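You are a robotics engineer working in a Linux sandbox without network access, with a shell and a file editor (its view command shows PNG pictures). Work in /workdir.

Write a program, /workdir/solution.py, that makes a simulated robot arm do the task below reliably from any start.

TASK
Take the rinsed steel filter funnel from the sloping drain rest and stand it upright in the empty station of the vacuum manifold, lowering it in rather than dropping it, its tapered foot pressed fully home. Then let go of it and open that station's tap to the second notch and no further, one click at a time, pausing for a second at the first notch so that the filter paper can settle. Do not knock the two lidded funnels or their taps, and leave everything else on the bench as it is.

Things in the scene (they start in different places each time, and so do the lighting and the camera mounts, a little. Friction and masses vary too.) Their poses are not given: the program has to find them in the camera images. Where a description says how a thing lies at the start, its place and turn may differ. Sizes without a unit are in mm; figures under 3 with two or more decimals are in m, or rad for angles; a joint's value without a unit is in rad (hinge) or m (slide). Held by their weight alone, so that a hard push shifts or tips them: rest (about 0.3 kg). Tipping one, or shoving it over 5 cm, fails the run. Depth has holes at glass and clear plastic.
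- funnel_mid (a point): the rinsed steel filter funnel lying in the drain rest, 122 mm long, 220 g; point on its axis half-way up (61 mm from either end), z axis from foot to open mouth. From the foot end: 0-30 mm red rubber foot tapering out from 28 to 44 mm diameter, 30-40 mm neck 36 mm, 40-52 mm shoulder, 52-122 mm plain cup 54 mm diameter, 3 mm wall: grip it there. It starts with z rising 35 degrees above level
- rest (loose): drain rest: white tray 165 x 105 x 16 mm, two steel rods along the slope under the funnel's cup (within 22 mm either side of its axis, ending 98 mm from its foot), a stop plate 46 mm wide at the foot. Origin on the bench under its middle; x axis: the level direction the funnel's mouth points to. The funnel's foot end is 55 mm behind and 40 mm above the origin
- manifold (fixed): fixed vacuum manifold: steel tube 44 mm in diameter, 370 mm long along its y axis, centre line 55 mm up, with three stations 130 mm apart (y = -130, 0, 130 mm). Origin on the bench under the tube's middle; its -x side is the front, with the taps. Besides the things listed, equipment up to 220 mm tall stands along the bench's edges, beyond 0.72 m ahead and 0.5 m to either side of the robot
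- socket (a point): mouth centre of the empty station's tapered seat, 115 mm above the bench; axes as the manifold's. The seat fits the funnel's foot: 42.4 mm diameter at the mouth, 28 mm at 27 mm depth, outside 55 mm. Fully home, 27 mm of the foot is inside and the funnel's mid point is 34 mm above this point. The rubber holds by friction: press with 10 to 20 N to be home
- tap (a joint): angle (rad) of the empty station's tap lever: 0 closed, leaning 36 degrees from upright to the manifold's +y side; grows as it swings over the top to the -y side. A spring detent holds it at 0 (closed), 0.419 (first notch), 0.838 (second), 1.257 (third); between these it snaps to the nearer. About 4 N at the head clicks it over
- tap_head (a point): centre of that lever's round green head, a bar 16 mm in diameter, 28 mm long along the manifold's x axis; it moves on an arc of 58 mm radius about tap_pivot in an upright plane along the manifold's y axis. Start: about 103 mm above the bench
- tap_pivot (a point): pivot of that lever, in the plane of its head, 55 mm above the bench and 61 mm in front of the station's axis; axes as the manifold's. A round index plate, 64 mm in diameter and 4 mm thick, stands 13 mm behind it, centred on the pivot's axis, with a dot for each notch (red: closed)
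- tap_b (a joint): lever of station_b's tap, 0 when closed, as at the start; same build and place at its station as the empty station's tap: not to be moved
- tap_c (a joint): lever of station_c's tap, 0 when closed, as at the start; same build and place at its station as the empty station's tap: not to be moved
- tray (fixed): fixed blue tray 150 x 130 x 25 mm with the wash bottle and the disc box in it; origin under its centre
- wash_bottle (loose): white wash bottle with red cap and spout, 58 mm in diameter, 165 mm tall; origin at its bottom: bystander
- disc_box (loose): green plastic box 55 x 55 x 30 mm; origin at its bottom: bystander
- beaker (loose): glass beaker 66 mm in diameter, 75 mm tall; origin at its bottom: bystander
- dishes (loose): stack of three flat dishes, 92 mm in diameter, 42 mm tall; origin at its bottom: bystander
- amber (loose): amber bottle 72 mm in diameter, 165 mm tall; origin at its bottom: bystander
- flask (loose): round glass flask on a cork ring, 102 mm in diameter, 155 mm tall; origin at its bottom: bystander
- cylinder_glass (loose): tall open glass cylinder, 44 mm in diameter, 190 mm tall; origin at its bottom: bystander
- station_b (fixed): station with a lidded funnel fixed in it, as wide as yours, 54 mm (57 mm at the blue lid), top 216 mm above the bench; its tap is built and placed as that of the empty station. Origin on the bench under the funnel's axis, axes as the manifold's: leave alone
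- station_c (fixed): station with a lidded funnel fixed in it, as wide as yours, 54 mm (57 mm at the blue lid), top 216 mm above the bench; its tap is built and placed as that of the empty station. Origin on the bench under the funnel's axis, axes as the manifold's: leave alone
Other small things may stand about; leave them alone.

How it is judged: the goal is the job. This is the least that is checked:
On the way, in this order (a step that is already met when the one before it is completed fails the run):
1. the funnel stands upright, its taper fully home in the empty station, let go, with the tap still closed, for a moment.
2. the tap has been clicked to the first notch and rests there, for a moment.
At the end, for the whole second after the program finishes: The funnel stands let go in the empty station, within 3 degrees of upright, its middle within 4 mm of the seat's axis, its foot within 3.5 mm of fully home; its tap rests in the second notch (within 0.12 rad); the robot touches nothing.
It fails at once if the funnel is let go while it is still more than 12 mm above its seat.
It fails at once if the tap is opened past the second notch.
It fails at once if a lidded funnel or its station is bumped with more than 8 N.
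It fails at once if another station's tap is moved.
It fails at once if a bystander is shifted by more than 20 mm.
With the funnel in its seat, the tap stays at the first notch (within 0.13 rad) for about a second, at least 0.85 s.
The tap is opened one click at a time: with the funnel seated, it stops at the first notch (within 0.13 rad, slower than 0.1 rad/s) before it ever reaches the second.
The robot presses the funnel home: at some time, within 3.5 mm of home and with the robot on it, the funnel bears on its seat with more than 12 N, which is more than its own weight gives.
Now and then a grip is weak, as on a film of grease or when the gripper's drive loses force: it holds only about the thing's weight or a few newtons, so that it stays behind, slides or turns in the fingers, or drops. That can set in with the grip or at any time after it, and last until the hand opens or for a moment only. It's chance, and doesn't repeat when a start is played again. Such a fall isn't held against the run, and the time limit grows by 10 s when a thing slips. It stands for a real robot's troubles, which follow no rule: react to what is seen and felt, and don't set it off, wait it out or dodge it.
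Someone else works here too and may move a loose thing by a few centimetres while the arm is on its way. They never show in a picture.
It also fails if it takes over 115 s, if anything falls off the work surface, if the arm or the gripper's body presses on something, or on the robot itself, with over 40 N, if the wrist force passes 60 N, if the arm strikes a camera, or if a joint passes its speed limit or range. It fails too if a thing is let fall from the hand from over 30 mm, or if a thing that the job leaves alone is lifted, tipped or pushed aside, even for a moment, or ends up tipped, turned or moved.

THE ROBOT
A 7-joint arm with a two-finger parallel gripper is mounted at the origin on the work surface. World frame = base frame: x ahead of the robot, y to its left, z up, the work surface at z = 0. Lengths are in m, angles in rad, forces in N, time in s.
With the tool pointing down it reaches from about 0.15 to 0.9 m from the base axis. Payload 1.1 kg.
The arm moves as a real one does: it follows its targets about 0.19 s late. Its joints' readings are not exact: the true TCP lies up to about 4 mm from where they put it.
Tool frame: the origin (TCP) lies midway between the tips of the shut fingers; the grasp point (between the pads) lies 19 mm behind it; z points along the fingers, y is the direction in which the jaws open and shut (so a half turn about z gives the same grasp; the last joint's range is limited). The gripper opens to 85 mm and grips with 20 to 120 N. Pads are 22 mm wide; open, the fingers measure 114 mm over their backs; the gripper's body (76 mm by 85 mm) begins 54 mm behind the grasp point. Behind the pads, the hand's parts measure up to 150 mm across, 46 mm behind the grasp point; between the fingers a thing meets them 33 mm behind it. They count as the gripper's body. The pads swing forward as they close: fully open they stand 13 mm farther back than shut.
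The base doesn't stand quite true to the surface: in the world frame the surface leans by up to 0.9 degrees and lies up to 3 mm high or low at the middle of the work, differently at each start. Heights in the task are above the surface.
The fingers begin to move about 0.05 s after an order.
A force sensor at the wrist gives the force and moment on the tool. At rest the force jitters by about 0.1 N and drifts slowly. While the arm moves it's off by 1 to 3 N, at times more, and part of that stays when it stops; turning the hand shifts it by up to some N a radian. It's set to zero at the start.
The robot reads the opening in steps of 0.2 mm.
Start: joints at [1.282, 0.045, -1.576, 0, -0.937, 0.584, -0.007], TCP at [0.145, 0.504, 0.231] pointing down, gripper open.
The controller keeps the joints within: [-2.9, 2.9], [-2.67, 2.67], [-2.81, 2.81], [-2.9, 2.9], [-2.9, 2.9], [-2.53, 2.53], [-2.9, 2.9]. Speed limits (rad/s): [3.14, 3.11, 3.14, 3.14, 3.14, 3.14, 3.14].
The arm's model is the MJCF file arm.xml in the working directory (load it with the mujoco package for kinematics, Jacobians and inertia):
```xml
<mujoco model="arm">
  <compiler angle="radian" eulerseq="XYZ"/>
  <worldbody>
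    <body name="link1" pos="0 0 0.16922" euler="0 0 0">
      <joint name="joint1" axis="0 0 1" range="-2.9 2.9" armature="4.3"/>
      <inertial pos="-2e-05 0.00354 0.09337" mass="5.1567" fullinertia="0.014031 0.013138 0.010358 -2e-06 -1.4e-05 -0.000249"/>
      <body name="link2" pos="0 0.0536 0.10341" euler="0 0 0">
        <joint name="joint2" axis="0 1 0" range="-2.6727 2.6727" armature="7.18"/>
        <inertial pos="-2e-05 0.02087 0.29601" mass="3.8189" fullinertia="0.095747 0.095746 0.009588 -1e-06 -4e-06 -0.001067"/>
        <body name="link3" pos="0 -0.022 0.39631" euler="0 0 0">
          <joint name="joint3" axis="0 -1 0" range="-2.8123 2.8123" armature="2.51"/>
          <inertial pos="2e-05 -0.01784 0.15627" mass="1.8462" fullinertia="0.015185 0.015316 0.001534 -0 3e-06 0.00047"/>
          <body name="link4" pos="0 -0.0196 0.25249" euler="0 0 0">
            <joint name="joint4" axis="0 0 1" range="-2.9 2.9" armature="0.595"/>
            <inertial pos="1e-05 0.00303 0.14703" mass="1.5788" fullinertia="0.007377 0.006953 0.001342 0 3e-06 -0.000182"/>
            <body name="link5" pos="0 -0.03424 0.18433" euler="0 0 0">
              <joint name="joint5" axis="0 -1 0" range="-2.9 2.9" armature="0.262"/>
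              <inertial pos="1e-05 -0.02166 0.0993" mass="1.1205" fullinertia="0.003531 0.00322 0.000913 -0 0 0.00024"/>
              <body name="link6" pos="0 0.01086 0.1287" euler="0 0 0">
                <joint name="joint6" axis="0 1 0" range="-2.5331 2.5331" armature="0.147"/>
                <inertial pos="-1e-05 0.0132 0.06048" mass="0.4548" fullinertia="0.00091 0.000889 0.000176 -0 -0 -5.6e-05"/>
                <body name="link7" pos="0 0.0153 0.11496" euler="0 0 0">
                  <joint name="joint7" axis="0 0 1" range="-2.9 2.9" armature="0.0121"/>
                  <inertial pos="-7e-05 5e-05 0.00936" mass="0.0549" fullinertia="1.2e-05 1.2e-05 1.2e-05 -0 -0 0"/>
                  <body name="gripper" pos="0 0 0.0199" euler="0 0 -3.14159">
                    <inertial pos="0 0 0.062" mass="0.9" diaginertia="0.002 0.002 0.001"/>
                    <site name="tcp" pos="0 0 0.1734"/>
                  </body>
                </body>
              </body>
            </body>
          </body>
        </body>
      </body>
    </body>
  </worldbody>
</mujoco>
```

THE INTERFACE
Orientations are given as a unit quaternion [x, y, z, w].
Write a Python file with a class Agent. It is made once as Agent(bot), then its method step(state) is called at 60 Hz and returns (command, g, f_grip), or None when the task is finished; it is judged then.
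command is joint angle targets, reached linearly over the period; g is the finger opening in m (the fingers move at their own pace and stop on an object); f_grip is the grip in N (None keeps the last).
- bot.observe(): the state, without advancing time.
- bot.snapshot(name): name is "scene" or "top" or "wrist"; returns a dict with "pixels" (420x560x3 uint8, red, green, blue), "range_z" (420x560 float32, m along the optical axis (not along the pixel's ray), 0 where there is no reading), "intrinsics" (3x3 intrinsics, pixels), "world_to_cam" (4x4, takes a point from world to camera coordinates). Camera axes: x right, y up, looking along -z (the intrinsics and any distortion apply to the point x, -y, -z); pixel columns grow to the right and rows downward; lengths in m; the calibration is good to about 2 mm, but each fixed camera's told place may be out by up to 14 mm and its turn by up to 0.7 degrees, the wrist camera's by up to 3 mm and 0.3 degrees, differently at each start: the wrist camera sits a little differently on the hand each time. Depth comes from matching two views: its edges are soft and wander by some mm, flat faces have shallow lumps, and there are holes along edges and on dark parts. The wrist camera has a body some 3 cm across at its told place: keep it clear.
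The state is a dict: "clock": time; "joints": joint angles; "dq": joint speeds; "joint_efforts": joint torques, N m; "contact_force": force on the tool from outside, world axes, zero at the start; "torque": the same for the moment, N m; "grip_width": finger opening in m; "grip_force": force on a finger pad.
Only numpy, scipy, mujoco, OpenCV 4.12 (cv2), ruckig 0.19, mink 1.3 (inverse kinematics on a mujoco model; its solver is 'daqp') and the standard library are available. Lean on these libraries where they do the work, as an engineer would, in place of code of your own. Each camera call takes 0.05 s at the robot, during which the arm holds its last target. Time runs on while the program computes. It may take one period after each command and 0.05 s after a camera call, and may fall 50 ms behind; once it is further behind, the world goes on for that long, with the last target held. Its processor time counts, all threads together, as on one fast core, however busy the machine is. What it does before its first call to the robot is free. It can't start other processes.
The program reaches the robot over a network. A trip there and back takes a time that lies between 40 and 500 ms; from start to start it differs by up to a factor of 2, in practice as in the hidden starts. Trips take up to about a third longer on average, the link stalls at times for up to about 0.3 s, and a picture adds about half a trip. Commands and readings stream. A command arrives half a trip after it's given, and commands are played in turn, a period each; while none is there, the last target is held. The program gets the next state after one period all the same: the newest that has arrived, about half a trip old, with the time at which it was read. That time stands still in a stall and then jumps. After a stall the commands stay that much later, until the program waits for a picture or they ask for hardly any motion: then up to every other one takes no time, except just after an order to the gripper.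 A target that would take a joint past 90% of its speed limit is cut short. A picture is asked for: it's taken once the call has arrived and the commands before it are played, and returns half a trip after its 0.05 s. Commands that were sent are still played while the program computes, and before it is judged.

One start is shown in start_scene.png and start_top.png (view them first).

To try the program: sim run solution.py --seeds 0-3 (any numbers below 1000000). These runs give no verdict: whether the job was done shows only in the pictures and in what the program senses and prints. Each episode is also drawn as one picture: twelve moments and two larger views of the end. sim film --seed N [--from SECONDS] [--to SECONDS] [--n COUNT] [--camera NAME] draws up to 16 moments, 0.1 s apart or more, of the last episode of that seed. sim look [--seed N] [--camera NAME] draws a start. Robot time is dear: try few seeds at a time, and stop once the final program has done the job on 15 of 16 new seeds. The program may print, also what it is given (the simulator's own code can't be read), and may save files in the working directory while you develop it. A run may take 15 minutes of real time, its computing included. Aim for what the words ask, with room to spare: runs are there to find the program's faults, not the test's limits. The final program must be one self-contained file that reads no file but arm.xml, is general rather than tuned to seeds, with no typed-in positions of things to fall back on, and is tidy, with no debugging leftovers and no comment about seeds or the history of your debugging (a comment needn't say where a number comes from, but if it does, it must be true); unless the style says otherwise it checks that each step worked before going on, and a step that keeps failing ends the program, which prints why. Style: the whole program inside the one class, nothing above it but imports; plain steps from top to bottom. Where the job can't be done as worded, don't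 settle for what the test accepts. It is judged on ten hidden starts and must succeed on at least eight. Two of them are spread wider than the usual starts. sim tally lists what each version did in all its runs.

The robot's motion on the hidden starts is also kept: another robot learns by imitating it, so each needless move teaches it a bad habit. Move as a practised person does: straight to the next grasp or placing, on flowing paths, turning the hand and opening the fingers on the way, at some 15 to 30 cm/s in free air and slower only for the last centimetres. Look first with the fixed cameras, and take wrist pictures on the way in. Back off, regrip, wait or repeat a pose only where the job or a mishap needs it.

View /workdir/start_scene.png

View /workdir/start_top.png

```bash
cd /workdir; ls -la; cat arm.xml | head -5; sim --help; nproc; python -V
```

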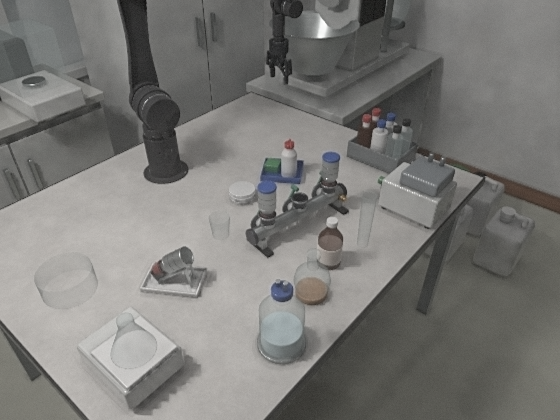

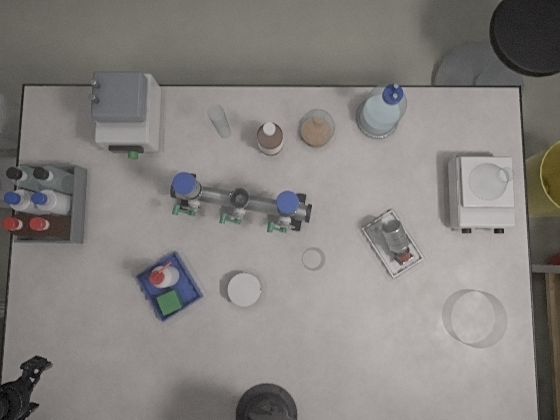

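```text
total 612
drwxr-xr-x  3 agent agent   4096 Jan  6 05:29 .
drwxr-xr-x 23 root  root    4096 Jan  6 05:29 ..
-rw-r--r--  1 agent agent   2405 Jan  1  1970 arm.xml
drwxr-xr-x  2 agent agent   4096 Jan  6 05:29 pics
-rw-r--r--  1 agent agent 313761 Jan  1  1970 start_scene.png
-rw-r--r--  1 agent agent 291819 Jan  1  1970 start_top.png
<mujoco model="arm">
  <compiler angle="radian" eulerseq="XYZ"/>
  <worldbody>
    <body name="link1" pos="0 0 0.16922" euler="0 0 0">
      <joint name="joint1" axis="0 0 1" range="-2.9 2.9" armature="4.3"/>
usage: sim [-h] {run,look,film,tally} ...

positional arguments:
  {run,look,film,tally}

options:
  -h, --help            show this help message and exit
4
Python 3.13.15
```

```bash
cd /workdir; sim run --help; sim look --help; sim film --help; ls pics; for s in 1 2 3 4 5 6; do sim look --seed $s --camera top; done; python -c "import matplotlib; print(matplotlib.__version__)"; pip list 2>/dev/null
```

```text
usage: sim run [-h] [--seeds SEEDS] [--film] program

positional arguments:
  program

options:
  -h, --help     show this help message and exit
  --seeds SEEDS
  --film
usage: sim look [-h] [--seed SEED] [--camera CAMERA]

options:
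  -h, --help       show this help message and exit
  --seed SEED
  --camera CAMERA
usage: sim film [-h] [--seed SEED] [--from START] [--to STOP] [--n N]
                [--camera CAMERA]

options:
  -h, --help       show this help message and exit
  --seed SEED
  --from START
  --to STOP
  --n N
  --camera CAMERA
picture: /workdir/pics/look_1.png
picture: /workdir/pics/look_2.png
picture: /workdir/pics/look_3.png
picture: /workdir/pics/look_4.png
picture: /workdir/pics/look_5.png
picture: /workdir/pics/look_6.png
Traceback (most recent call last):
  File "<string>", line 1, in <module>
    import matplotlib; print(matplotlib.__version__)
    ^^^^^^^^^^^^^^^^^
ModuleNotFoundError: No module named 'matplotlib'
```

```bash
cd /workdir; python -c "
import cv2,numpy as np
im=[cv2.imread(f'pics/look_{i}.png') for i in range(1,7)]
print(im[0].shape)
cv2.imwrite('m.png',np.vstack([np.hstack(im[:3]),np.hstack(im[3:])]))"
```

View /workdir/m.png

```text
(420, 560, 3)
```

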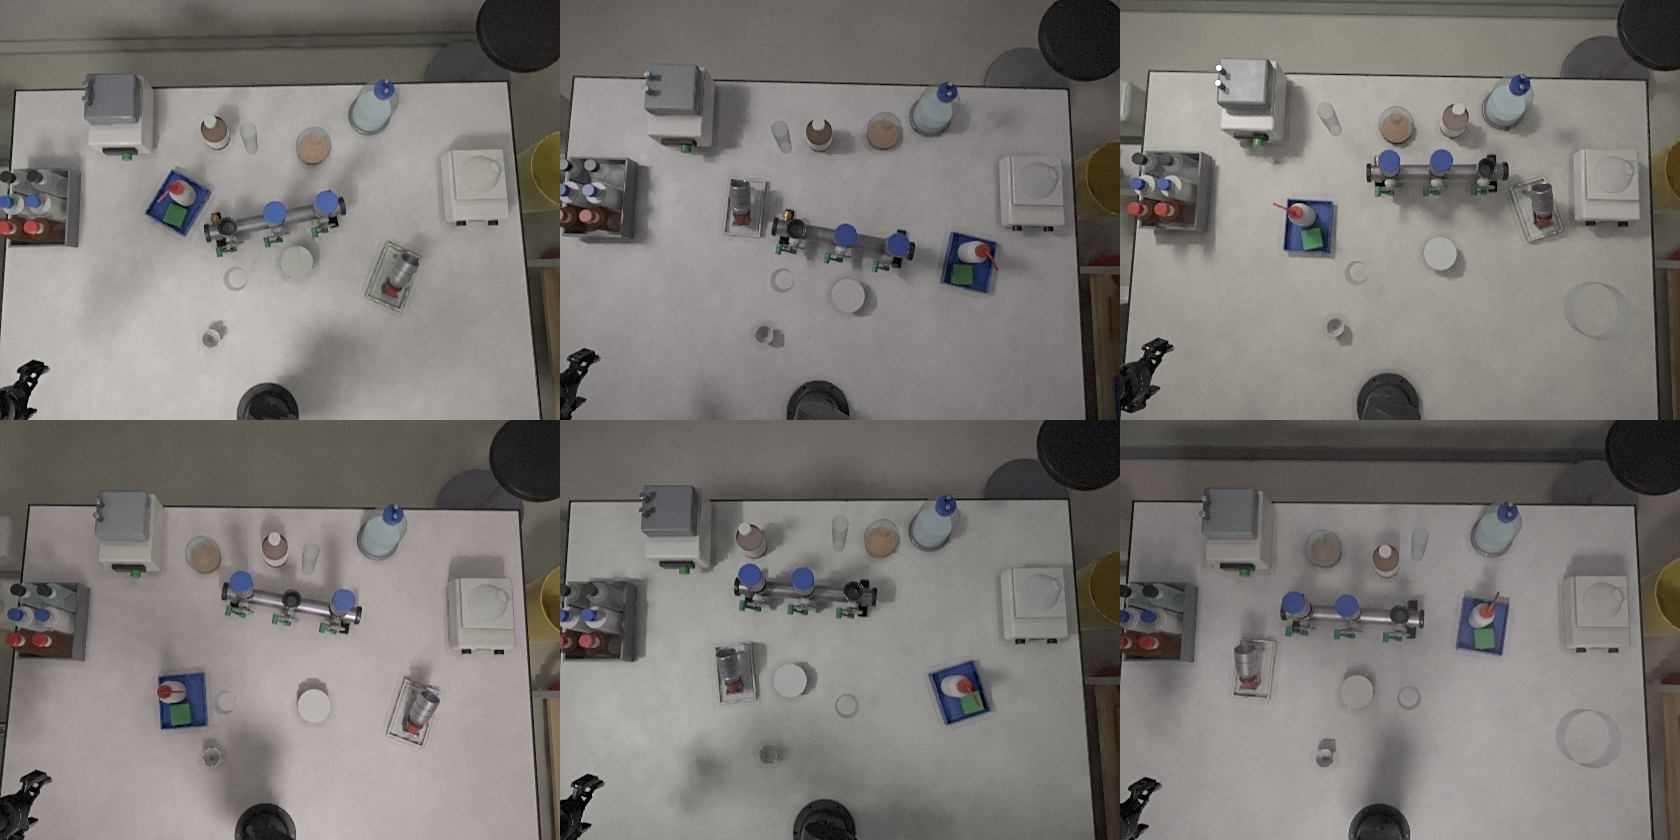

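```bash
cd /workdir; mkdir -p data; cat > probe0.py <<'E'
import numpy as np, pickle, time, os
class Agent:
    def __init__(s,bot):
        s.bot=bot
    def step(s,st):
        d={'st':st}
        for n in ('top','scene','wrist'):
            d[n]=s.bot.snapshot(n); print(n,s.bot.observe()['clock'])
        pickle.dump(d,open(f'data/p0_{time.time():.3f}.pkl','wb'))
        print(st)
        for n in ('top','scene','wrist'): print(n,d[n].keys(),d[n]['intrinsics'],np.linalg.inv(d[n]['world_to_cam']).round(4))
        return None
E
time sim run probe0.py --seeds 0; sim run probe0.py --seeds 1-5 | grep -v '^ \|^{\|dict_keys' ; ls -la data pics
```

```text
seed 0: ran (2.63 s)
  peaks (forces smoothed over 0.04 s; joint_speed as a share of its limit): {'wrist_N': 0.06, 'joint_speed': 0.0}
  printed:
    top 0.2667
    scene 0.7583
    wrist 1.2167
    {'clock': 0.0, 'joints': array([ 1.28249952e+00,  4.52085605e-02, -1.57651789e+00,  7.80001660e-05,
           -9.36928390e-01,  5.84394417e-01, -7.49708371e-03]), 'dq': array([-5.51672813e-04, -3.12486403e-04, -2.47727549e-04, -2.69508758e-05,
            4.53096030e-04,  9.52844187e-04,  2.72220672e-04]), 'joint_efforts': array([-6.17409710e-02, -2.32200932e+01,  2.68177860e+01, -6.95059848e-01,
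            1.50749626e+00,  1.26668540e-02,  1.84534527e-02]), 'contact_force': array([0., 0., 0.]), 'torque': array([-0.00306467, -0.00198234, -0.00460975]), 'grip_force': 0.0, 'grip_width': 0.085481}
    top dict_keys(['pixels', 'range_z', 'intrinsics', 'world_to_cam']) [[442.95057961   0.         277.58935689]
     [  0.         442.95057961 206.956656  ]
     [  0.           0.           1.        ]] [[-0.013   0.9919 -0.1264  0.4171]
     [-0.9999 -0.0138 -0.0054 -0.053 ]
     [-0.0071  0.1263  0.992   1.2681]
     [ 0.      0.      0.      1.    ]]
    scene dict_keys(['pixels', 'range_z', 'intrinsics', 'world_to_cam']) [[466.32506293   0.         274.65615529]
     [  0.         466.32506293 217.78839104]
     [  0.           0.           1.        ]] [[ 0.7567 -0.4134  0.5065  1.295 ]
     [ 0.6537  0.4697 -0.5933 -0.9029]
     [ 0.0074  0.7801  0.6256  1.0257]
     [ 0.      0.      0.      1.    ]]
    wrist dict_keys(['pixels', 'range_z', 'intrinsics', 'world_to_cam']) [[470.42006943   0.         283.2574138 ]
     [  0.         470.42006943 217.82752268]
     [  0.           0.           1.        ]] [[ 9.611e-01  2.622e-01  8.660e-02  1.615e-01]
     [-2.761e-01  9.127e-01  3.012e-01  5.828e-01]
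     [-1.000e-04 -3.134e-01  9.496e-01  3.737e-01]
     [ 0.000e+00  0.000e+00  0.000e+00  1.000e+00]]
1 run
seed 1: ran (2.7 s)
seed 2: ran (2.44 s)
seed 3: ran (2.71 s)
seed 4: ran (2.53 s)
seed 5: ran (2.85 s)
5 run
data:
total 28976
drwxr-xr-x 2 agent agent    4096 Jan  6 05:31 .
drwxr-xr-x 4 agent agent    4096 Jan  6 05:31 ..
-rw-r--r-- 1 agent agent 4941054 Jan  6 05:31 p0_1799213472.321.pkl
-rw-r--r-- 1 agent agent 4941054 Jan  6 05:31 p0_1799213476.750.pkl
-rw-r--r-- 1 agent agent 4941054 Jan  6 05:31 p0_1799213476.914.pkl
-rw-r--r-- 1 agent agent 4941054 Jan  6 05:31 p0_1799213476.922.pkl
-rw-r--r-- 1 agent agent 4941054 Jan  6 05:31 p0_1799213476.942.pkl
-rw-r--r-- 1 agent agent 4941054 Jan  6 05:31 p0_1799213480.588.pkl

pics:
total 1752
drwxr-xr-x 2 agent agent   4096 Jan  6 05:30 .
drwxr-xr-x 4 agent agent   4096 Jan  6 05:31 ..
-rw-r--r-- 1 agent agent 292869 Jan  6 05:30 look_1.png
-rw-r--r-- 1 agent agent 301901 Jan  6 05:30 look_2.png
-rw-r--r-- 1 agent agent 294051 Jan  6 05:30 look_3.png
-rw-r--r-- 1 agent agent 294511 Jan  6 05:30 look_4.png
-rw-r--r-- 1 agent agent 299441 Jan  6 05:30 look_5.png
-rw-r--r-- 1 agent agent 293951 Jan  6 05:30 look_6.png

real	0m4.595s
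user	0m0.028s
sys	0m0.000s
```

```bash
cd /workdir; cat > lib.py <<'E'
import numpy as np, pickle, glob, cv2, mujoco
np.set_printoptions(precision=4,suppress=True,linewidth=160)
M=mujoco.MjModel.from_xml_path('arm.xml'); D=mujoco.MjData(M)
def fk(q):
    D.qpos[:]=q; mujoco.mj_kinematics(M,D); T=np.eye(4); T[:3,:3]=D.site_xmat[0].reshape(3,3); T[:3,3]=D.site_xpos[0]; return T
def cloud(s):
    z=s['range_z']; K=s['intrinsics']; v,u=np.mgrid[:420,:560]
    P=np.stack([(u-K[0,2])/K[0,0]*z,-(v-K[1,2])/K[1,1]*z,-z],-1)
    T=np.linalg.inv(s['world_to_cam']); W=P@T[:3,:3].T+T[:3,3]; W[z==0]=np.nan; return W
def hmap(s,lo=-.02,hi=.25):
    W=cloud(s); h=np.nan_to_num((W[...,2]-lo)/(hi-lo)*255).clip(0,255).astype('u1'); c=cv2.applyColorMap(h,cv2.COLORMAP_TURBO); c[s['range_z']==0]=0; return c
def bgr(s): return s['pixels'][...,::-1].copy()
E
python -c "
from lib import *
fs=sorted(glob.glob('data/p0*'))
for f in fs:
    d=pickle.load(open(f,'rb'))
    print((np.linalg.inv(fk(d['st']['joints']))@np.linalg.inv(d['wrist']['world_to_cam']))[:3], d['wrist']['intrinsics'][:2].ravel())
d=pickle.load(open(fs[0],'rb'))
print(fk(d['st']['joints']))
cv2.imwrite('m.png',np.vstack([np.hstack([bgr(d[n]) for n in ('top','scene','wrist')]),np.hstack([hmap(d[n]) for n in ('top','scene','wrist')])]))
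"
```

View /workdir/m.png

```text
[[ 0.0011  0.9501  0.312   0.08  ]
 [ 1.     -0.001  -0.0003 -0.0064]
 [-0.      0.312  -0.9501 -0.1432]] [470.4201   0.     283.2574   0.     470.4201 217.8275]
[[ 0.0011  0.9498  0.3128  0.0797]
 [ 1.     -0.001  -0.0003 -0.0064]
 [-0.      0.3128 -0.9498 -0.1427]] [470.4201   0.     283.2574   0.     470.4201 217.8275]
[[ 0.0011  0.9498  0.3128  0.0797]
 [ 1.     -0.001  -0.0003 -0.0064]
 [-0.      0.3128 -0.9498 -0.1427]] [470.4201   0.     283.2574   0.     470.4201 217.8275]
[[ 0.0011  0.9501  0.312   0.08  ]
 [ 1.     -0.001  -0.0003 -0.0064]
 [-0.      0.312  -0.9501 -0.1432]] [470.4201   0.     283.2574   0.     470.4201 217.8275]
[[ 0.0011  0.9498  0.3128  0.0797]
 [ 1.     -0.001  -0.0003 -0.0064]
 [-0.      0.3128 -0.9498 -0.1427]] [470.4201   0.     283.2574   0.     470.4201 217.8275]
[[ 0.0011  0.9501  0.312   0.08  ]
 [ 1.     -0.001  -0.0003 -0.0064]
 [-0.      0.312  -0.9501 -0.1432]] [470.4201   0.     283.2574   0.     470.4201 217.8275]
[[ 0.2771  0.9608 -0.0005  0.1454]
 [ 0.9608 -0.2771 -0.0014  0.504 ]
 [-0.0015 -0.0001 -1.      0.2306]
 [ 0.      0.      0.      1.    ]]
```

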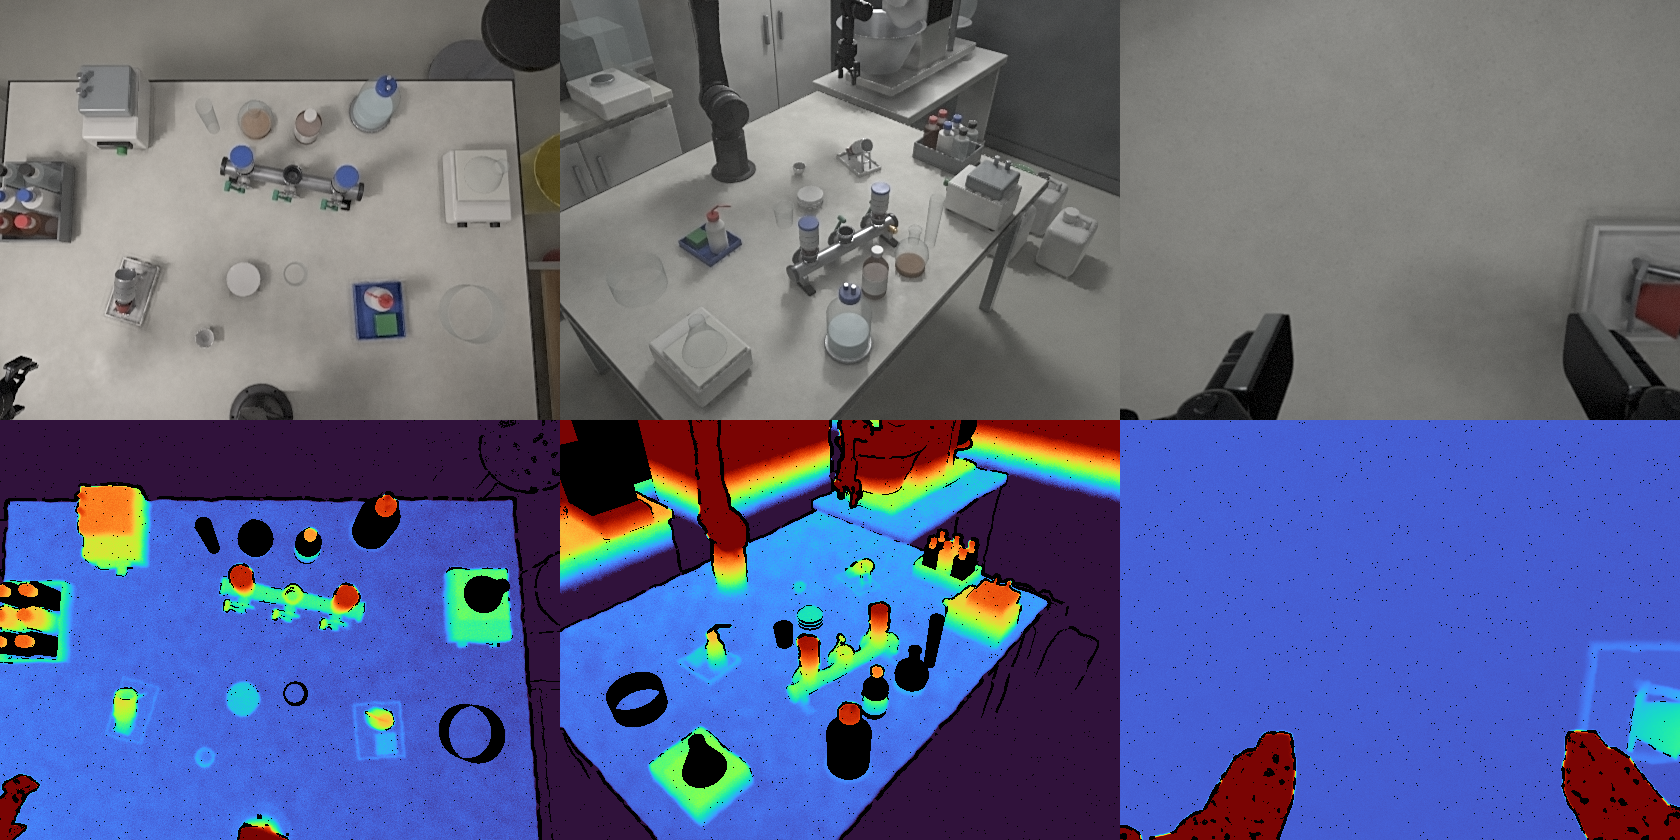

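```bash
cd /workdir; cat > t1.py <<'E'
from lib import *
fs=sorted(glob.glob('data/p0*'))
rows=[]
for f in fs:
    d=pickle.load(open(f,'rb')); s=d['top']; W=cloud(s)
    hsv=cv2.cvtColor(cv2.GaussianBlur(s['pixels'],(3,3),0),cv2.COLOR_RGB2HSV).astype(int)
    H,S,V=hsv.transpose(2,0,1)
    print(f)
    for nm,m in (('red',((H<9)|(H>170))&(S>110)&(V>35)),('blue',(H>103)&(H<125)&(S>80)&(V>50)&(W[...,2]>.17)),('green',(H>55)&(H<90)&(S>80)&(V>35))):
        n,l,st,c=cv2.connectedComponentsWithStats(m.astype('u1'))
        for i in range(1,n):
            p=np.nanmedian(W[l==i],0)
            if st[i,4]>8 and abs(p[1])<.5 and p[2]>-.05: print(' ',nm,st[i,4],p,np.median(hsv[l==i],0))
d=pickle.load(open(fs[0],'rb'))
a=cv2.resize(bgr(d['top'])[120:340,80:380],None,fx=3,fy=3,interpolation=cv2.INTER_CUBIC)
b=cv2.resize(bgr(d['scene'])[110:330,120:420],None,fx=3,fy=3,interpolation=cv2.INTER_CUBIC)
cv2.imwrite('m.png',np.hstack([a,b]))
E
python t1.py 2>/dev/null
```

View /workdir/m.png

```text
data/p0_1799213472.321.pkl
  red 108 [ 0.3228 -0.3088  0.154 ] [  0.  132.5 135. ]
  blue 276 [ 0.8505 -0.3162  0.2116] [113. 118. 111.]
  blue 369 [0.6749 0.0394 0.2247] [113. 137. 150.]
  blue 379 [ 0.6226 -0.2139  0.2227] [113. 130. 147.]
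  green 18 [0.7268 0.3698 0.1017] [ 62.5  84.  100. ]
  green 255 [ 0.251  -0.3319  0.0425] [ 64.  86. 108.]
data/p0_1799213476.750.pkl
  red 20 [0.5311 0.2248 0.0763] [  1.5 116.   83.5]
  red 120 [ 0.4544 -0.4197  0.1468] [  0.  139.5  97. ]
  blue 243 [ 0.8563 -0.3152  0.2119] [114. 121.  81.]
  blue 376 [ 0.4852 -0.0605  0.2233] [114. 137. 113.]
  blue 385 [ 0.4653 -0.1887  0.2219] [114. 137. 108.]
  green 15 [0.7296 0.3707 0.1039] [63. 83. 60.]
  green 344 [ 0.3942 -0.3956  0.0368] [66. 95. 71.]
data/p0_1799213476.914.pkl
  red 89 [0.5167 0.2419 0.1439] [  0. 127. 123.]
  blue 269 [ 0.8459 -0.3245  0.2105] [113. 125.  92.]
  blue 315 [ 0.6409 -0.0015  0.2174] [113. 124. 138.]
  blue 346 [ 0.6457 -0.1315  0.2173] [113.  129.5 133. ]
  green 9 [0.7165 0.362  0.0851] [ 63.  87. 101.]
  green 301 [0.4567 0.2147 0.0327] [ 65.  92. 106.]
  green 20 [0.4268 0.2153 0.0151] [80.  90.  74.5]
data/p0_1799213476.922.pkl
  red 113 [0.6035 0.2434 0.1373] [  1. 142. 128.]
  red 23 [ 0.3217 -0.3214  0.0588] [  2. 115. 101.]
  blue 264 [ 0.8391 -0.2977  0.1902] [112. 122. 116.]
  blue 359 [ 0.5512 -0.1407  0.2081] [112. 127. 157.]
  blue 357 [ 0.5261 -0.0133  0.2093] [112. 132. 158.]
  green 18 [0.706  0.3933 0.0835] [ 63.   86.  114.5]
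  green 317 [0.5444 0.2729 0.0296] [64. 94. 95.]
data/p0_1799213476.942.pkl
  red 118 [0.3853 0.2658 0.1394] [  1. 138.  99.]
  red 23 [ 0.2866 -0.3858  0.0587] [  2. 115. 134.]
  blue 255 [ 0.8368 -0.3162  0.1947] [113. 121. 106.]
  blue 353 [0.6569 0.0668 0.2067] [112. 130. 136.]
  blue 330 [ 0.6113 -0.1866  0.208 ] [113. 110. 144.]
  green 11 [0.7109 0.378  0.0782] [ 64.  83. 100.]
  green 343 [0.3231 0.2473 0.0284] [65. 92. 92.]
data/p0_1799213480.588.pkl
  red 118 [ 0.3873 -0.3623  0.1322] [  0.5 132.5 110.5]
  red 21 [0.3943 0.2389 0.0613] [  2. 117.  83.]
  blue 284 [ 0.8412 -0.3199  0.1949] [113.  132.5  88.5]
  blue 370 [0.6702 0.1688 0.211 ] [113. 137. 127.]
  blue 367 [0.6571 0.0417 0.2102] [113. 139. 125.]
  green 26 [0.7192 0.3706 0.0859] [65.  89.  95.5]
  green 13 [0.6136 0.2076 0.1021] [77. 88. 68.]
  green 10 [0.6003 0.0798 0.0921] [76.5 85.5 76. ]
  green 10 [ 0.5868 -0.0478  0.1037] [76.  84.  84.5]
  green 146 [ 0.3336 -0.3969  0.0232] [ 66.  88. 104.]
```

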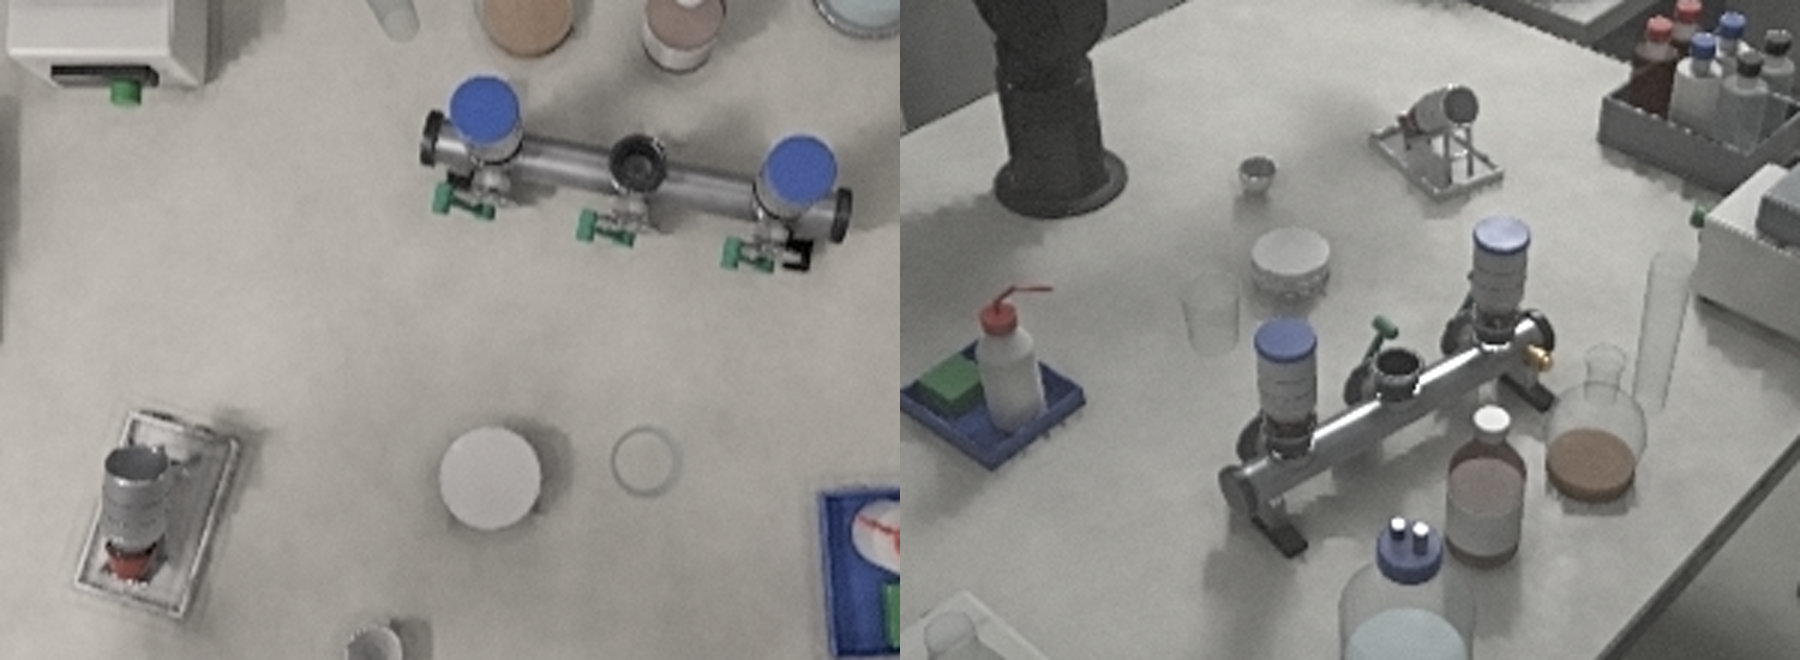

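```bash
cd /workdir; cat > v0.py <<'E'
import cv2
import mink
import mujoco
import numpy as np
import ruckig
from scipy.interpolate import BSpline, CubicSpline
from scipy.optimize import least_squares
from scipy.spatial.transform import Rotation, Slerp


class Agent:
    DT=1/60
    FUNNEL = np.array([[0,0],[0,14],[30,22],[30,18],[40,18],[52,27],[122,27],[122,24],[52,24]])/1000
    def __init__(self, bot):
        self.bot=bot
        self.model=mujoco.MjModel.from_xml_path('arm.xml')
        self.config=mink.Configuration(self.model)
        self.reach=mink.FrameTask('tcp','site',position_cost=1.0,orientation_cost=0.4)
        self.posture=mink.PostureTask(self.model,cost=np.array([0,0,0,2,2,2,0])*1e-3)
        self.posture.set_target(np.array([0,0,0,0,-0.9,0.2,0]))
        self.limits=[mink.ConfigurationLimit(self.model,min_distance_from_limits=0.05)]
        self.script=self.run()
        self.q=None; self.opening=0.085; self.grip=40.
    def step(self,state):
        self.state=state
        if self.q is None: self.q=np.array(state['joints'])
        try: next(self.script)
        except StopIteration: return None
        return self.q,self.opening,self.grip
    def fk(self,q):
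        self.config.update(q)
        return self.config.get_transform_frame_to_world('tcp','site').as_matrix()
    def ik(self,T,q,n=4):
        self.config.update(q); self.reach.set_target(mink.SE3.from_matrix(T))
        for _ in range(n):
            v=mink.solve_ik(self.config,[self.reach,self.posture],1.0,'daqp',damping=3e-4,limits=self.limits)
            self.config.integrate_inplace(v,1.0)
        return self.config.q.copy()
    def pose(self,R,p):
        T=np.eye(4); T[:3,:3]=R; T[:3,3]=p; return T
    def move(self,goal,via=(),speed=0.27,turn=(0,1),acc=0.6):
        start=self.fk(self.q)
        pts=np.array([start[:3,3],*via,goal[:3,3]]); k=min(3,len(pts)-1)
        curve=BSpline(np.r_[[0]*k,np.linspace(0,1,len(pts)-k+1),[1]*k],pts,k)(np.linspace(0,1,200))
        s=np.r_[0,np.cumsum(np.linalg.norm(np.diff(curve,axis=0),axis=1))]
        rots=Rotation.from_matrix([start[:3,:3],goal[:3,:3]])
        ang=(rots[0].inv()*rots[1]).magnitude()
        L=max(s[-1],0.2*ang,1e-4)
        u=np.linspace(0,1,int(L/0.02)+5)
        P=np.stack([np.interp(u*s[-1],s,c) for c in curve.T],1)
        w=np.clip((u-turn[0])/(turn[1]-turn[0]),0,1); R=Slerp([0,1],rots)(w*w*(3-2*w)).as_matrix()
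        Q=[self.q]
        for r,p in zip(R[1:],P[1:]): Q.append(self.ik(self.pose(r,p),Q[-1],3))
        path=CubicSpline(u*L,Q)
        print('move',L,Q[-1].round(2),(self.fk(Q[-1])-goal)[:3,3].round(5),np.abs(path(u*L,1)).max(0).round(1))
        inp=ruckig.InputParameter(1); inp.target_position=[L]; inp.max_velocity=[min(speed,1.8/np.abs(path(u*L,1)).max())]; inp.max_acceleration=[acc]; inp.max_jerk=[4.]
        tr=ruckig.Trajectory(1); ruckig.Ruckig(1).calculate(inp,tr)
        for t in np.arange(self.DT,tr.duration+self.DT,self.DT):
            self.q=path(tr.at_time(min(t,tr.duration))[0][0]); yield
    def wait(self,t):
        for _ in range(round(t/self.DT)): yield
    def look(self,name):
        s=self.bot.snapshot(name)
        z=s['range_z']; K=s['intrinsics']; v,u=np.mgrid[:z.shape[0],:z.shape[1]]
        T=np.linalg.inv(s['world_to_cam'])
        P=np.stack([(u-K[0,2])/K[0,0]*z,(K[1,2]-v)/K[1,1]*z,-z],-1)@T[:3,:3].T+T[:3,3]
        H,S,V=cv2.split(cv2.cvtColor(cv2.GaussianBlur(s['pixels'],(3,3),0),cv2.COLOR_RGB2HSV))
        ok=z>0; c=ok&(S>70)&(V>25)
        return dict(P=P,ok=ok,red=c&((H<8)|(H>170)),green=c&(H>55)&(H<95),blue=c&(H>103)&(H<125),cam=T)
    def bench(self,view):
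        P=view['P'][::5,::5][view['ok'][::5,::5]]
        P=P[(np.abs(P[:,2])<.05)&(P[:,0]>.1)&(P[:,0]<.85)&(np.abs(P[:,1])<.6)]
        A=np.c_[P[:,:2],np.ones(len(P))]; c=np.array([0,0,np.median(P[:,2])])
        for tol in (.015,.008,.005,.003):
            k=np.abs(A@c-P[:,2])<tol; c=np.linalg.lstsq(A[k],P[k,2],rcond=None)[0]
        return c
    def blobs(self,view,mask,n):
        cnt,lab,st,_=cv2.connectedComponentsWithStats(mask.astype(np.uint8))
        return [view['P'][lab==i] for i in range(1,cnt) if st[i,4]>=n]
    def profile_distance(self,P,o,a,prof):
        d=P-o; s=d@a; r=np.sqrt(np.maximum((d*d).sum(1)-s*s,0))
        e=np.diff(prof,axis=0); ds=s[:,None]-prof[:-1,0]; dr=r[:,None]-prof[:-1,1]
        t=np.clip((ds*e[:,0]+dr*e[:,1])/(e*e).sum(1),0,1)
        return np.sqrt(((ds-t*e[:,0])**2+(dr-t*e[:,1])**2).min(1))
    def fit_funnel(self,P,foot,axis,tols=(.012,.006,.004)):
        for tol in tols:
            Q=P[self.profile_distance(P,foot,axis,self.FUNNEL)<tol]; Q=Q[::len(Q)//500+1]
            def unpack(x):
                a=axis+x[3:]; a=a/np.linalg.norm(a); return foot+x[:3]+.07*(axis-a),a
            f=lambda x:np.r_[self.profile_distance(Q,*unpack(x),self.FUNNEL),x[3:]@axis]
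            foot,axis=unpack(least_squares(f,np.zeros(6),loss='soft_l1',f_scale=tol/4,x_scale=[1,1,1,20,20,20],max_nfev=10).x)
        return foot,axis
    def find_funnel(self,view):
        P=view['P']; c=self.bench(view); h=P[...,2]-P[...,:2]@c[:2]-c[2]
        best=None
        for b in self.blobs(view,view['red']&(h>.005)&(h<.1),10):
            m=np.median(b,0)
            near=P[view['ok']&(h>.02)&(np.linalg.norm(P-m,axis=-1)<.14)]; near=near[::len(near)//1500+1]
            for yaw in np.radians(np.arange(0,360,10)):
                a=np.array([np.cos(yaw)*.819,np.sin(yaw)*.819,.574]); foot=m-.015*a+.016*(m-view['cam'][:3,3])/np.linalg.norm(m-view['cam'][:3,3])
                sc=(self.profile_distance(near,foot,a,self.FUNNEL)<.006).mean()
                if best is None or sc>best[0]: best=(sc,near,foot,a)
        foot,a=self.fit_funnel(*best[1:])
        print('funnel',best[0],foot.round(4),a.round(3),'elev',np.degrees(np.arcsin(a[2])),'h',foot[2]-foot[:2]@c[:2]-c[2],c)
        return foot,a
    def find_manifold(self,view):
        P=view['P']; c=self.bench(view); h=P[...,2]-P[...,:2]@c[:2]-c[2]
        lids=[np.median(b,0) for b in self.blobs(view,view['blue']&(np.abs(h-.216)<.015),100)]
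        green=P[view['green']&(h>.07)&(h<.13)]
        best=None
        for a in lids:
            for b in lids:
                d=b-a; n=np.linalg.norm(d[:2])
                if d[1]<=0 or min(abs(n-.13),abs(n-.26))>.015: continue
                y=np.r_[d[:2]/n,0]; x=np.cross(y,[0,0,1])
                for s in ([(a+b)/2] if n>.2 else [a-.13*y,b+.13*y]):
                    s=s-[0,0,.101]; sc=(np.linalg.norm(green-(s-.061*x+.034*y-[0,0,.012]),axis=1)<.025).sum()
                    if best is None or sc>best[0]: best=(sc,self.pose(np.c_[x,y,[0,0,1]],s))
        print('socket',best[0],best[1][:3,3].round(4),best[1][:3,0].round(3))
        return best[1]
    def grasp_pose(self,foot,a,th=np.radians(45)):
        y=np.cross(a,[0,0,1]); y/=np.linalg.norm(y); n=np.cross(y,a)
        z=-np.cos(th)*a-np.sin(th)*n
        return self.pose(np.c_[np.cross(y,z),y,z],foot+.097*a+.015*z)
    def run(self):
        top=self.look('top')
        foot,a=self.find_funnel(top); S=self.find_manifold(top)
        G=self.grasp_pose(foot,a); pre=G.copy(); pre[:3,3]-=.09*G[:3,2]
        p0=self.fk(self.q)[:3,3]
        yield from self.move(pre,via=[p0+[.1,-.05,.08],pre[:3,3]+[-.03,0,.13]])
        w=self.look('wrist'); foot,a=self.find_funnel(w)
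        G=self.grasp_pose(foot,a)
        yield from self.move(G,via=[G[:3,3]-.05*G[:3,2]],speed=.15)
        yield from self.wait(.2)
        self.opening=0.0
        yield from self.wait(1.2)
        self.look('wrist')
        x,y,z=S[:3,:3].T
        side=np.sign((foot-S[:3,3])@y)
        R=np.c_[(x+z)*.5**.5,-y,(x-z)*.5**.5]
        V=self.pose(R,S[:3,3]-.12*x+side*.07*y+z*(.05+.097)+.015*R[:,2])
        yield from self.move(V,via=[G[:3,3]+[0,0,.15],V[:3,3]+side*.08*y+[0,0,.02]],turn=(.1,1))
        self.look('wrist')
        yield from self.wait(.5)
        self.look('wrist')
        V=self.pose(R,S[:3,3]+z*(.03+.097)+.015*R[:,2])
        yield from self.move(V,via=[V[:3,3]-.05*x+.02*z])
        self.look('wrist')
E
cat > devtail.py <<'E'


import pickle, time, os
_Base=Agent
class _Bot:
    def __init__(s,bot,a): s.b=bot; s.a=a
    def observe(s): return s.b.observe()
    def snapshot(s,n):
        r=s.b.snapshot(n); s.a._snaps.append((n,len(s.a._log),s.b.observe(),r)); return r
class Agent(_Base):
    def __init__(s,bot):
        s._snaps=[]; s._log=[]
        super().__init__(_Bot(bot,s))
    def step(s,st):
        t=time.process_time()
        try: r=super().step(st)
        except BaseException:
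            s._save(); raise
        s._log.append((st,None if r is None else (np.array(r[0]),r[1],r[2]),time.process_time()-t))
        if r is None or st['clock']>113: s._save()
        return r
    def _save(s):
        fn=f'data/r_{time.time():.3f}.pkl'; print('saved',fn)
        pickle.dump(dict(snaps=s._snaps,log=s._log),open(fn,'wb'))
E
cat > t2.py <<'E'
from lib import *
import v0,time
class B:
    def snapshot(s,n): return s.d[n]
b=B(); A=v0.Agent(b)
for f in sorted(glob.glob('data/p0*')):
    b.d=pickle.load(open(f,'rb'))
    for n in ('top','scene'):
        t=time.time();v=A.look(n)
        try: A.find_funnel(v); A.find_manifold(v)
        except Exception as e: print(n,e)
        print(time.time()-t)
E
python t2.py
```

```text
funnel 0.7149950347567031 [0.2977 0.3718 0.0497] [ 0.773 -0.209  0.599] elev 36.80544911626396 h 0.03370813608344704 [-0.0037  0.0103  0.0133]
socket 15 [ 0.6487 -0.0868  0.1228] [ 0.979 -0.202  0.   ]
0.05124211311340332
scene 'NoneType' object is not subscriptable
0.004893064498901367
funnel 0.5313653136531366 [0.527  0.2301 0.0512] [ 0.798 -0.103  0.594] elev 36.42739313972567 h 0.038471487583543705 [0.007  0.0129 0.0061]
socket 9 [0.5054 0.0679 0.1226] [ 0.988 -0.155  0.   ]
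0.04472494125366211
scene 'NoneType' object is not subscriptable
0.0045168399810791016
funnel 0.4645858343337335 [ 0.5094 -0.4434  0.0379] [0.741 0.275 0.612] elev 37.75079925484504 h 0.03611686876788174 [ 0.0129 -0.0032 -0.0062]
socket 17 [ 0.6491 -0.2614  0.1164] [ 1.     0.031 -0.   ]
0.05033421516418457
scene 'NoneType' object is not subscriptable
0.004409313201904297
funnel 0.7358490566037735 [ 0.3152 -0.3231  0.0332] [ 0.75  -0.349  0.561] elev 34.1555968065492 h 0.03838701738644088 [-0.0162  0.01    0.0031]
socket 15 [0.5009 0.1146 0.1085] [ 0.981  0.192 -0.   ]
0.03867173194885254
scene 'NoneType' object is not subscriptable
0.004250049591064453
funnel 0.7974308300395256 [ 0.2806 -0.3891  0.0344] [ 0.763 -0.272  0.587] elev 35.914538440777775 h 0.036788988268088615 [-0.0136 -0.0016  0.0008]
socket 15 [ 0.6337 -0.06    0.1063] [ 0.984 -0.176  0.   ]
0.041611433029174805
scene 'NoneType' object is not subscriptable
0.0049076080322265625
funnel 0.5789043336058871 [0.3871 0.2424 0.0332] [0.791 0.076 0.606] elev 37.335925533525916 h 0.03491081670437115 [-0.002   0.0131 -0.0042]
socket 23 [ 0.6416 -0.0874  0.1094] [ 0.994 -0.11   0.   ]
0.04080390930175781
funnel 0.5289514866979655 [0.3776 0.2321 0.0339] [0.785 0.09  0.613] elev 37.83507912780834 h 0.033151108906832476 [-0.0061  0.0076  0.0013]
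scene 'NoneType' object is not subscriptable
0.030670166015625
```

```bash
cd /workdir; cat v0.py devtail.py > dev.py; sim run dev.py --seeds 0-1; ls pics
```

```text
seed 0: stopped at 2.86 s: the program stopped with an error, or used up its computing time (2.86 s, 0.07 s of it while the program computed)
  peaks (forces smoothed over 0.04 s; joint_speed as a share of its limit): {'wrist_N': 0.83, 'joint_speed': 0.34}
  printed:
    Traceback (most recent call last):
      File "/workdir/dev.py", line 164, in step
        try: r=super().step(st)
               ~~~~~~~~~~~~^^^^
      File "/workdir/dev.py", line 27, in step
        try: next(self.script)
             ~~~~^^^^^^^^^^^^^
      File "/workdir/dev.py", line 131, in run
        w=self.look('wrist'); foot,a=self.find_funnel(w)
                                     ~~~~~~~~~~~~~~~~^^^
      File "/workdir/dev.py", line 103, in find_funnel
        foot,a=self.fit_funnel(*best[1:])
                                ~~~~^^^^
    TypeError: 'NoneType' object is not subscriptable
    funnel 0.7149950347567031 [0.2977 0.3718 0.0497] [ 0.773 -0.209  0.599] elev 36.80544911626396 h 0.03370813608344704 [-0.00367662  0.01028004  0.01327526]
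    socket 15 [ 0.6487 -0.0868  0.1228] [ 0.979 -0.202  0.   ]
    move 0.3495197172864221 [ 0.64  0.15 -1.56  0.11 -1.02  0.51  0.89] [-0. -0. -0.] [2.4 1.1 0.9 0.5 0.9 1.2 4.3]
    saved data/r_1799213682.478.pkl
seed 1: stopped at 5.13 s: the program stopped with an error, or used up its computing time (5.13 s, 0.07 s of it while the program computed)
  peaks (forces smoothed over 0.04 s; joint_speed as a share of its limit): {'wrist_N': 0.85, 'joint_speed': 0.27}
  printed:
    Traceback (most recent call last):
      File "/workdir/dev.py", line 164, in step
        try: r=super().step(st)
               ~~~~~~~~~~~~^^^^
      File "/workdir/dev.py", line 27, in step
        try: next(self.script)
             ~~~~^^^^^^^^^^^^^
      File "/workdir/dev.py", line 131, in run
        w=self.look('wrist'); foot,a=self.find_funnel(w)
                                     ~~~~~~~~~~~~~~~~^^^
      File "/workdir/dev.py", line 103, in find_funnel
        foot,a=self.fit_funnel(*best[1:])
                                ~~~~^^^^
    TypeError: 'NoneType' object is not subscriptable
    funnel 0.7358490566037735 [ 0.3152 -0.3231  0.0332] [ 0.75  -0.349  0.561] elev 34.1555968065492 h 0.03838701738644088 [-0.01620535  0.00996468  0.00312635]
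    socket 15 [0.5009 0.1146 0.1085] [ 0.981  0.192 -0.   ]
    move 0.9478481966464486 [-0.7   0.3  -1.43 -0.05 -1.02  0.57 -0.27] [-0.  0. -0.] [3.1 2.  1.4 0.2 1.  1.2 1.5]
    saved data/r_1799213684.021.pkl
seed 0 drawn, picture: /workdir/pics/film_8_0.png
seed 1 drawn, picture: /workdir/pics/film_8_1.png
2 run
film_8_0.png
film_8_1.png
look_1.png
look_2.png
look_3.png
look_4.png
look_5.png
look_6.png
```

```bash
cd /workdir; cat > show.py <<'E'
from lib import *
import sys
ims=[]
for f in sys.argv[1:]:
    d=pickle.load(open(f,'rb'))
    for n,i,st,s in d['snaps']:
        if n=='wrist': ims.append(np.vstack([bgr(s),hmap(s)]))
while len(ims)%3: ims.append(ims[0]*0)
cv2.imwrite('m.png',np.vstack([np.hstack(ims[i:i+3]) for i in range(0,len(ims),3)]))
E
python show.py data/r_*
```

View /workdir/m.png

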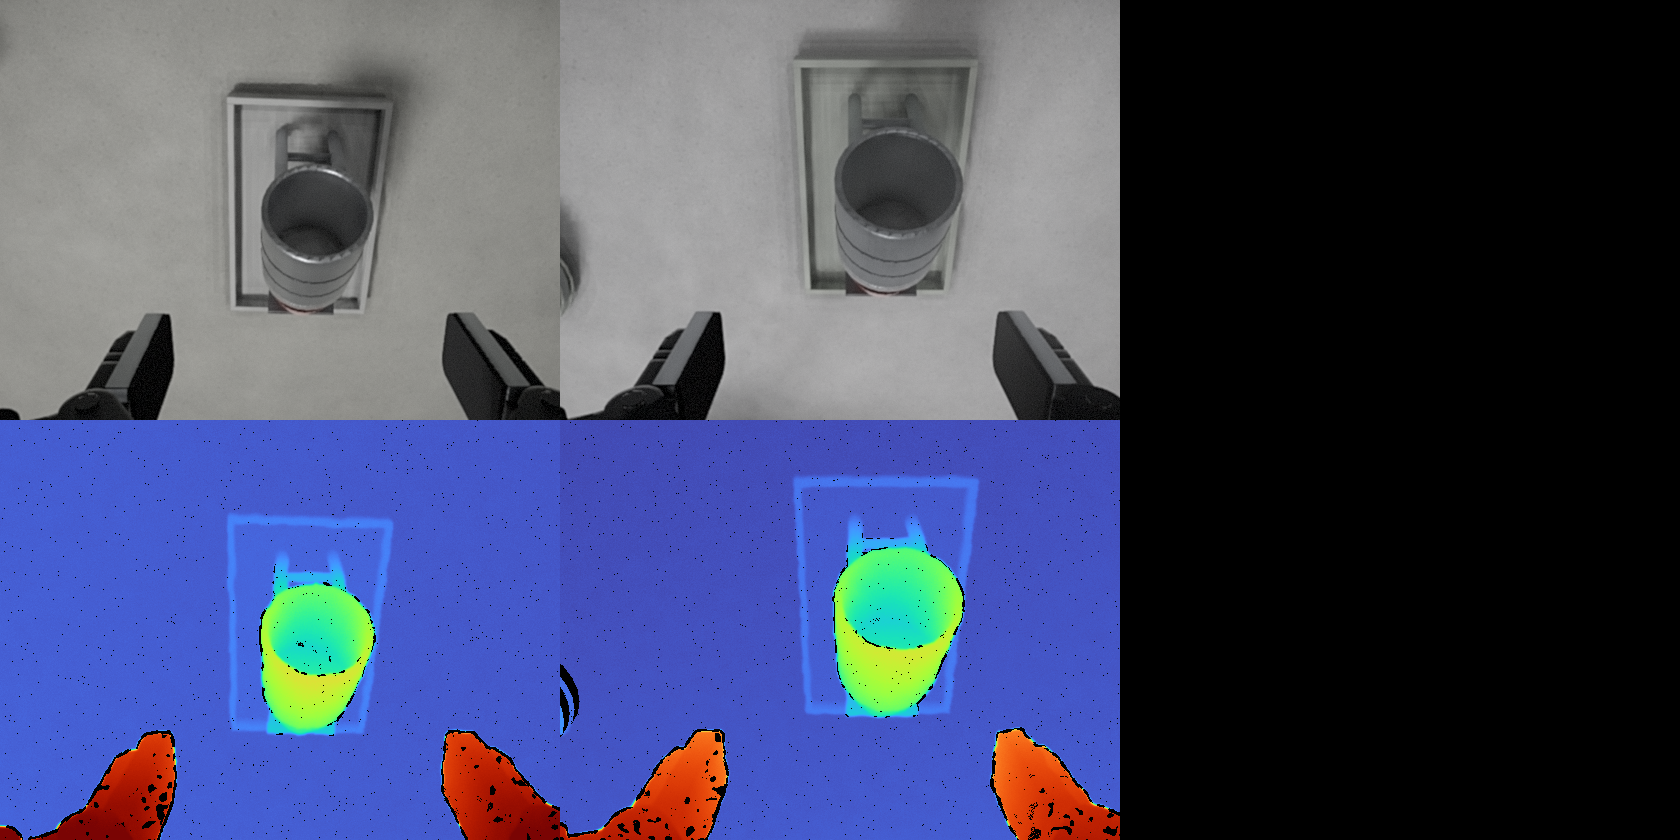

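```bash
cd /workdir; cat >> lib.py <<'E'
def scatter(xy,x0,x1,y0,y1,sc=5000,poly=None,col=None):
    im=np.full((int((y1-y0)*sc),int((x1-x0)*sc),3),255,'u1')
    for g in np.arange(np.ceil(x0*100),x1*100): im[:,int((g/100-x0)*sc)%im.shape[1]]=220 if g else 150
    for g in np.arange(np.ceil(y0*100),y1*100): im[(im.shape[0]-1-int((g/100-y0)*sc))%im.shape[0]]=220 if g else 150
    u=((xy[:,0]-x0)*sc).astype(int); v=((y1-xy[:,1])*sc).astype(int); k=(u>=0)&(u<im.shape[1])&(v>=0)&(v<im.shape[0])
    im[v[k],u[k]]=0 if col is None else col[k]
    if poly is not None: cv2.polylines(im,[np.c_[(poly[:,0]-x0)*sc,(y1-poly[:,1])*sc].astype(np.int32)],False,(0,0,255))
    return im
def sr(P,o,a):
    d=P-o; s=d@a; return np.c_[s,np.linalg.norm(d-s[:,None]*a,axis=1)]
class B:
    def snapshot(s,n): return s.s
E
cat > t3.py <<'E'
from lib import *
import v0,time
b=B(); A=v0.Agent(b); ims=[]
for f in sorted(glob.glob('data/r_*')):
    d=pickle.load(open(f,'rb'))
    b.s=d['snaps'][0][3]; foot,a=A.find_funnel(A.look(0))
    b.s=d['snaps'][1][3]; v=A.look(0); c=A.bench(v); P=v['P'][v['ok']]; P=P[(P[:,2]>.04)&(P[:,2]<.15)&(np.linalg.norm(P-foot-.08*a,axis=1)<.12)]
    foot,a=A.fit_funnel(P,foot,a,(.03,.015,.008,.004,.003)); print(foot,a,np.degrees(np.arcsin(a[2])),foot[2]-foot[:2]@c[:2]-c[2],c)
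    ims.append(scatter(sr(P,foot,a),-.01,.14,0,.04,8000,A.FUNNEL))
cv2.imwrite('m.png',np.vstack(ims))
E
python t3.py
```

View /workdir/m.png

```text
funnel 0.7149950347567031 [0.2977 0.3718 0.0497] [ 0.773 -0.209  0.599] elev 36.80544911626396 h 0.03370813608344704 [-0.0037  0.0103  0.0133]
[0.2827 0.3713 0.0557] [ 0.8189 -0.2718  0.5055] 30.36416889463993 0.04758195714858575 [-0.0026  0.009   0.0055]
funnel 0.7358490566037735 [ 0.3152 -0.3231  0.0332] [ 0.75  -0.349  0.561] elev 34.1555968065492 h 0.03838701738644088 [-0.0162  0.01    0.0031]
[ 0.3154 -0.3425  0.0515] [ 0.7935 -0.3448  0.5015] 30.1016727120891 0.04646845529844261 [-0.0167  0.0021  0.011 ]
```

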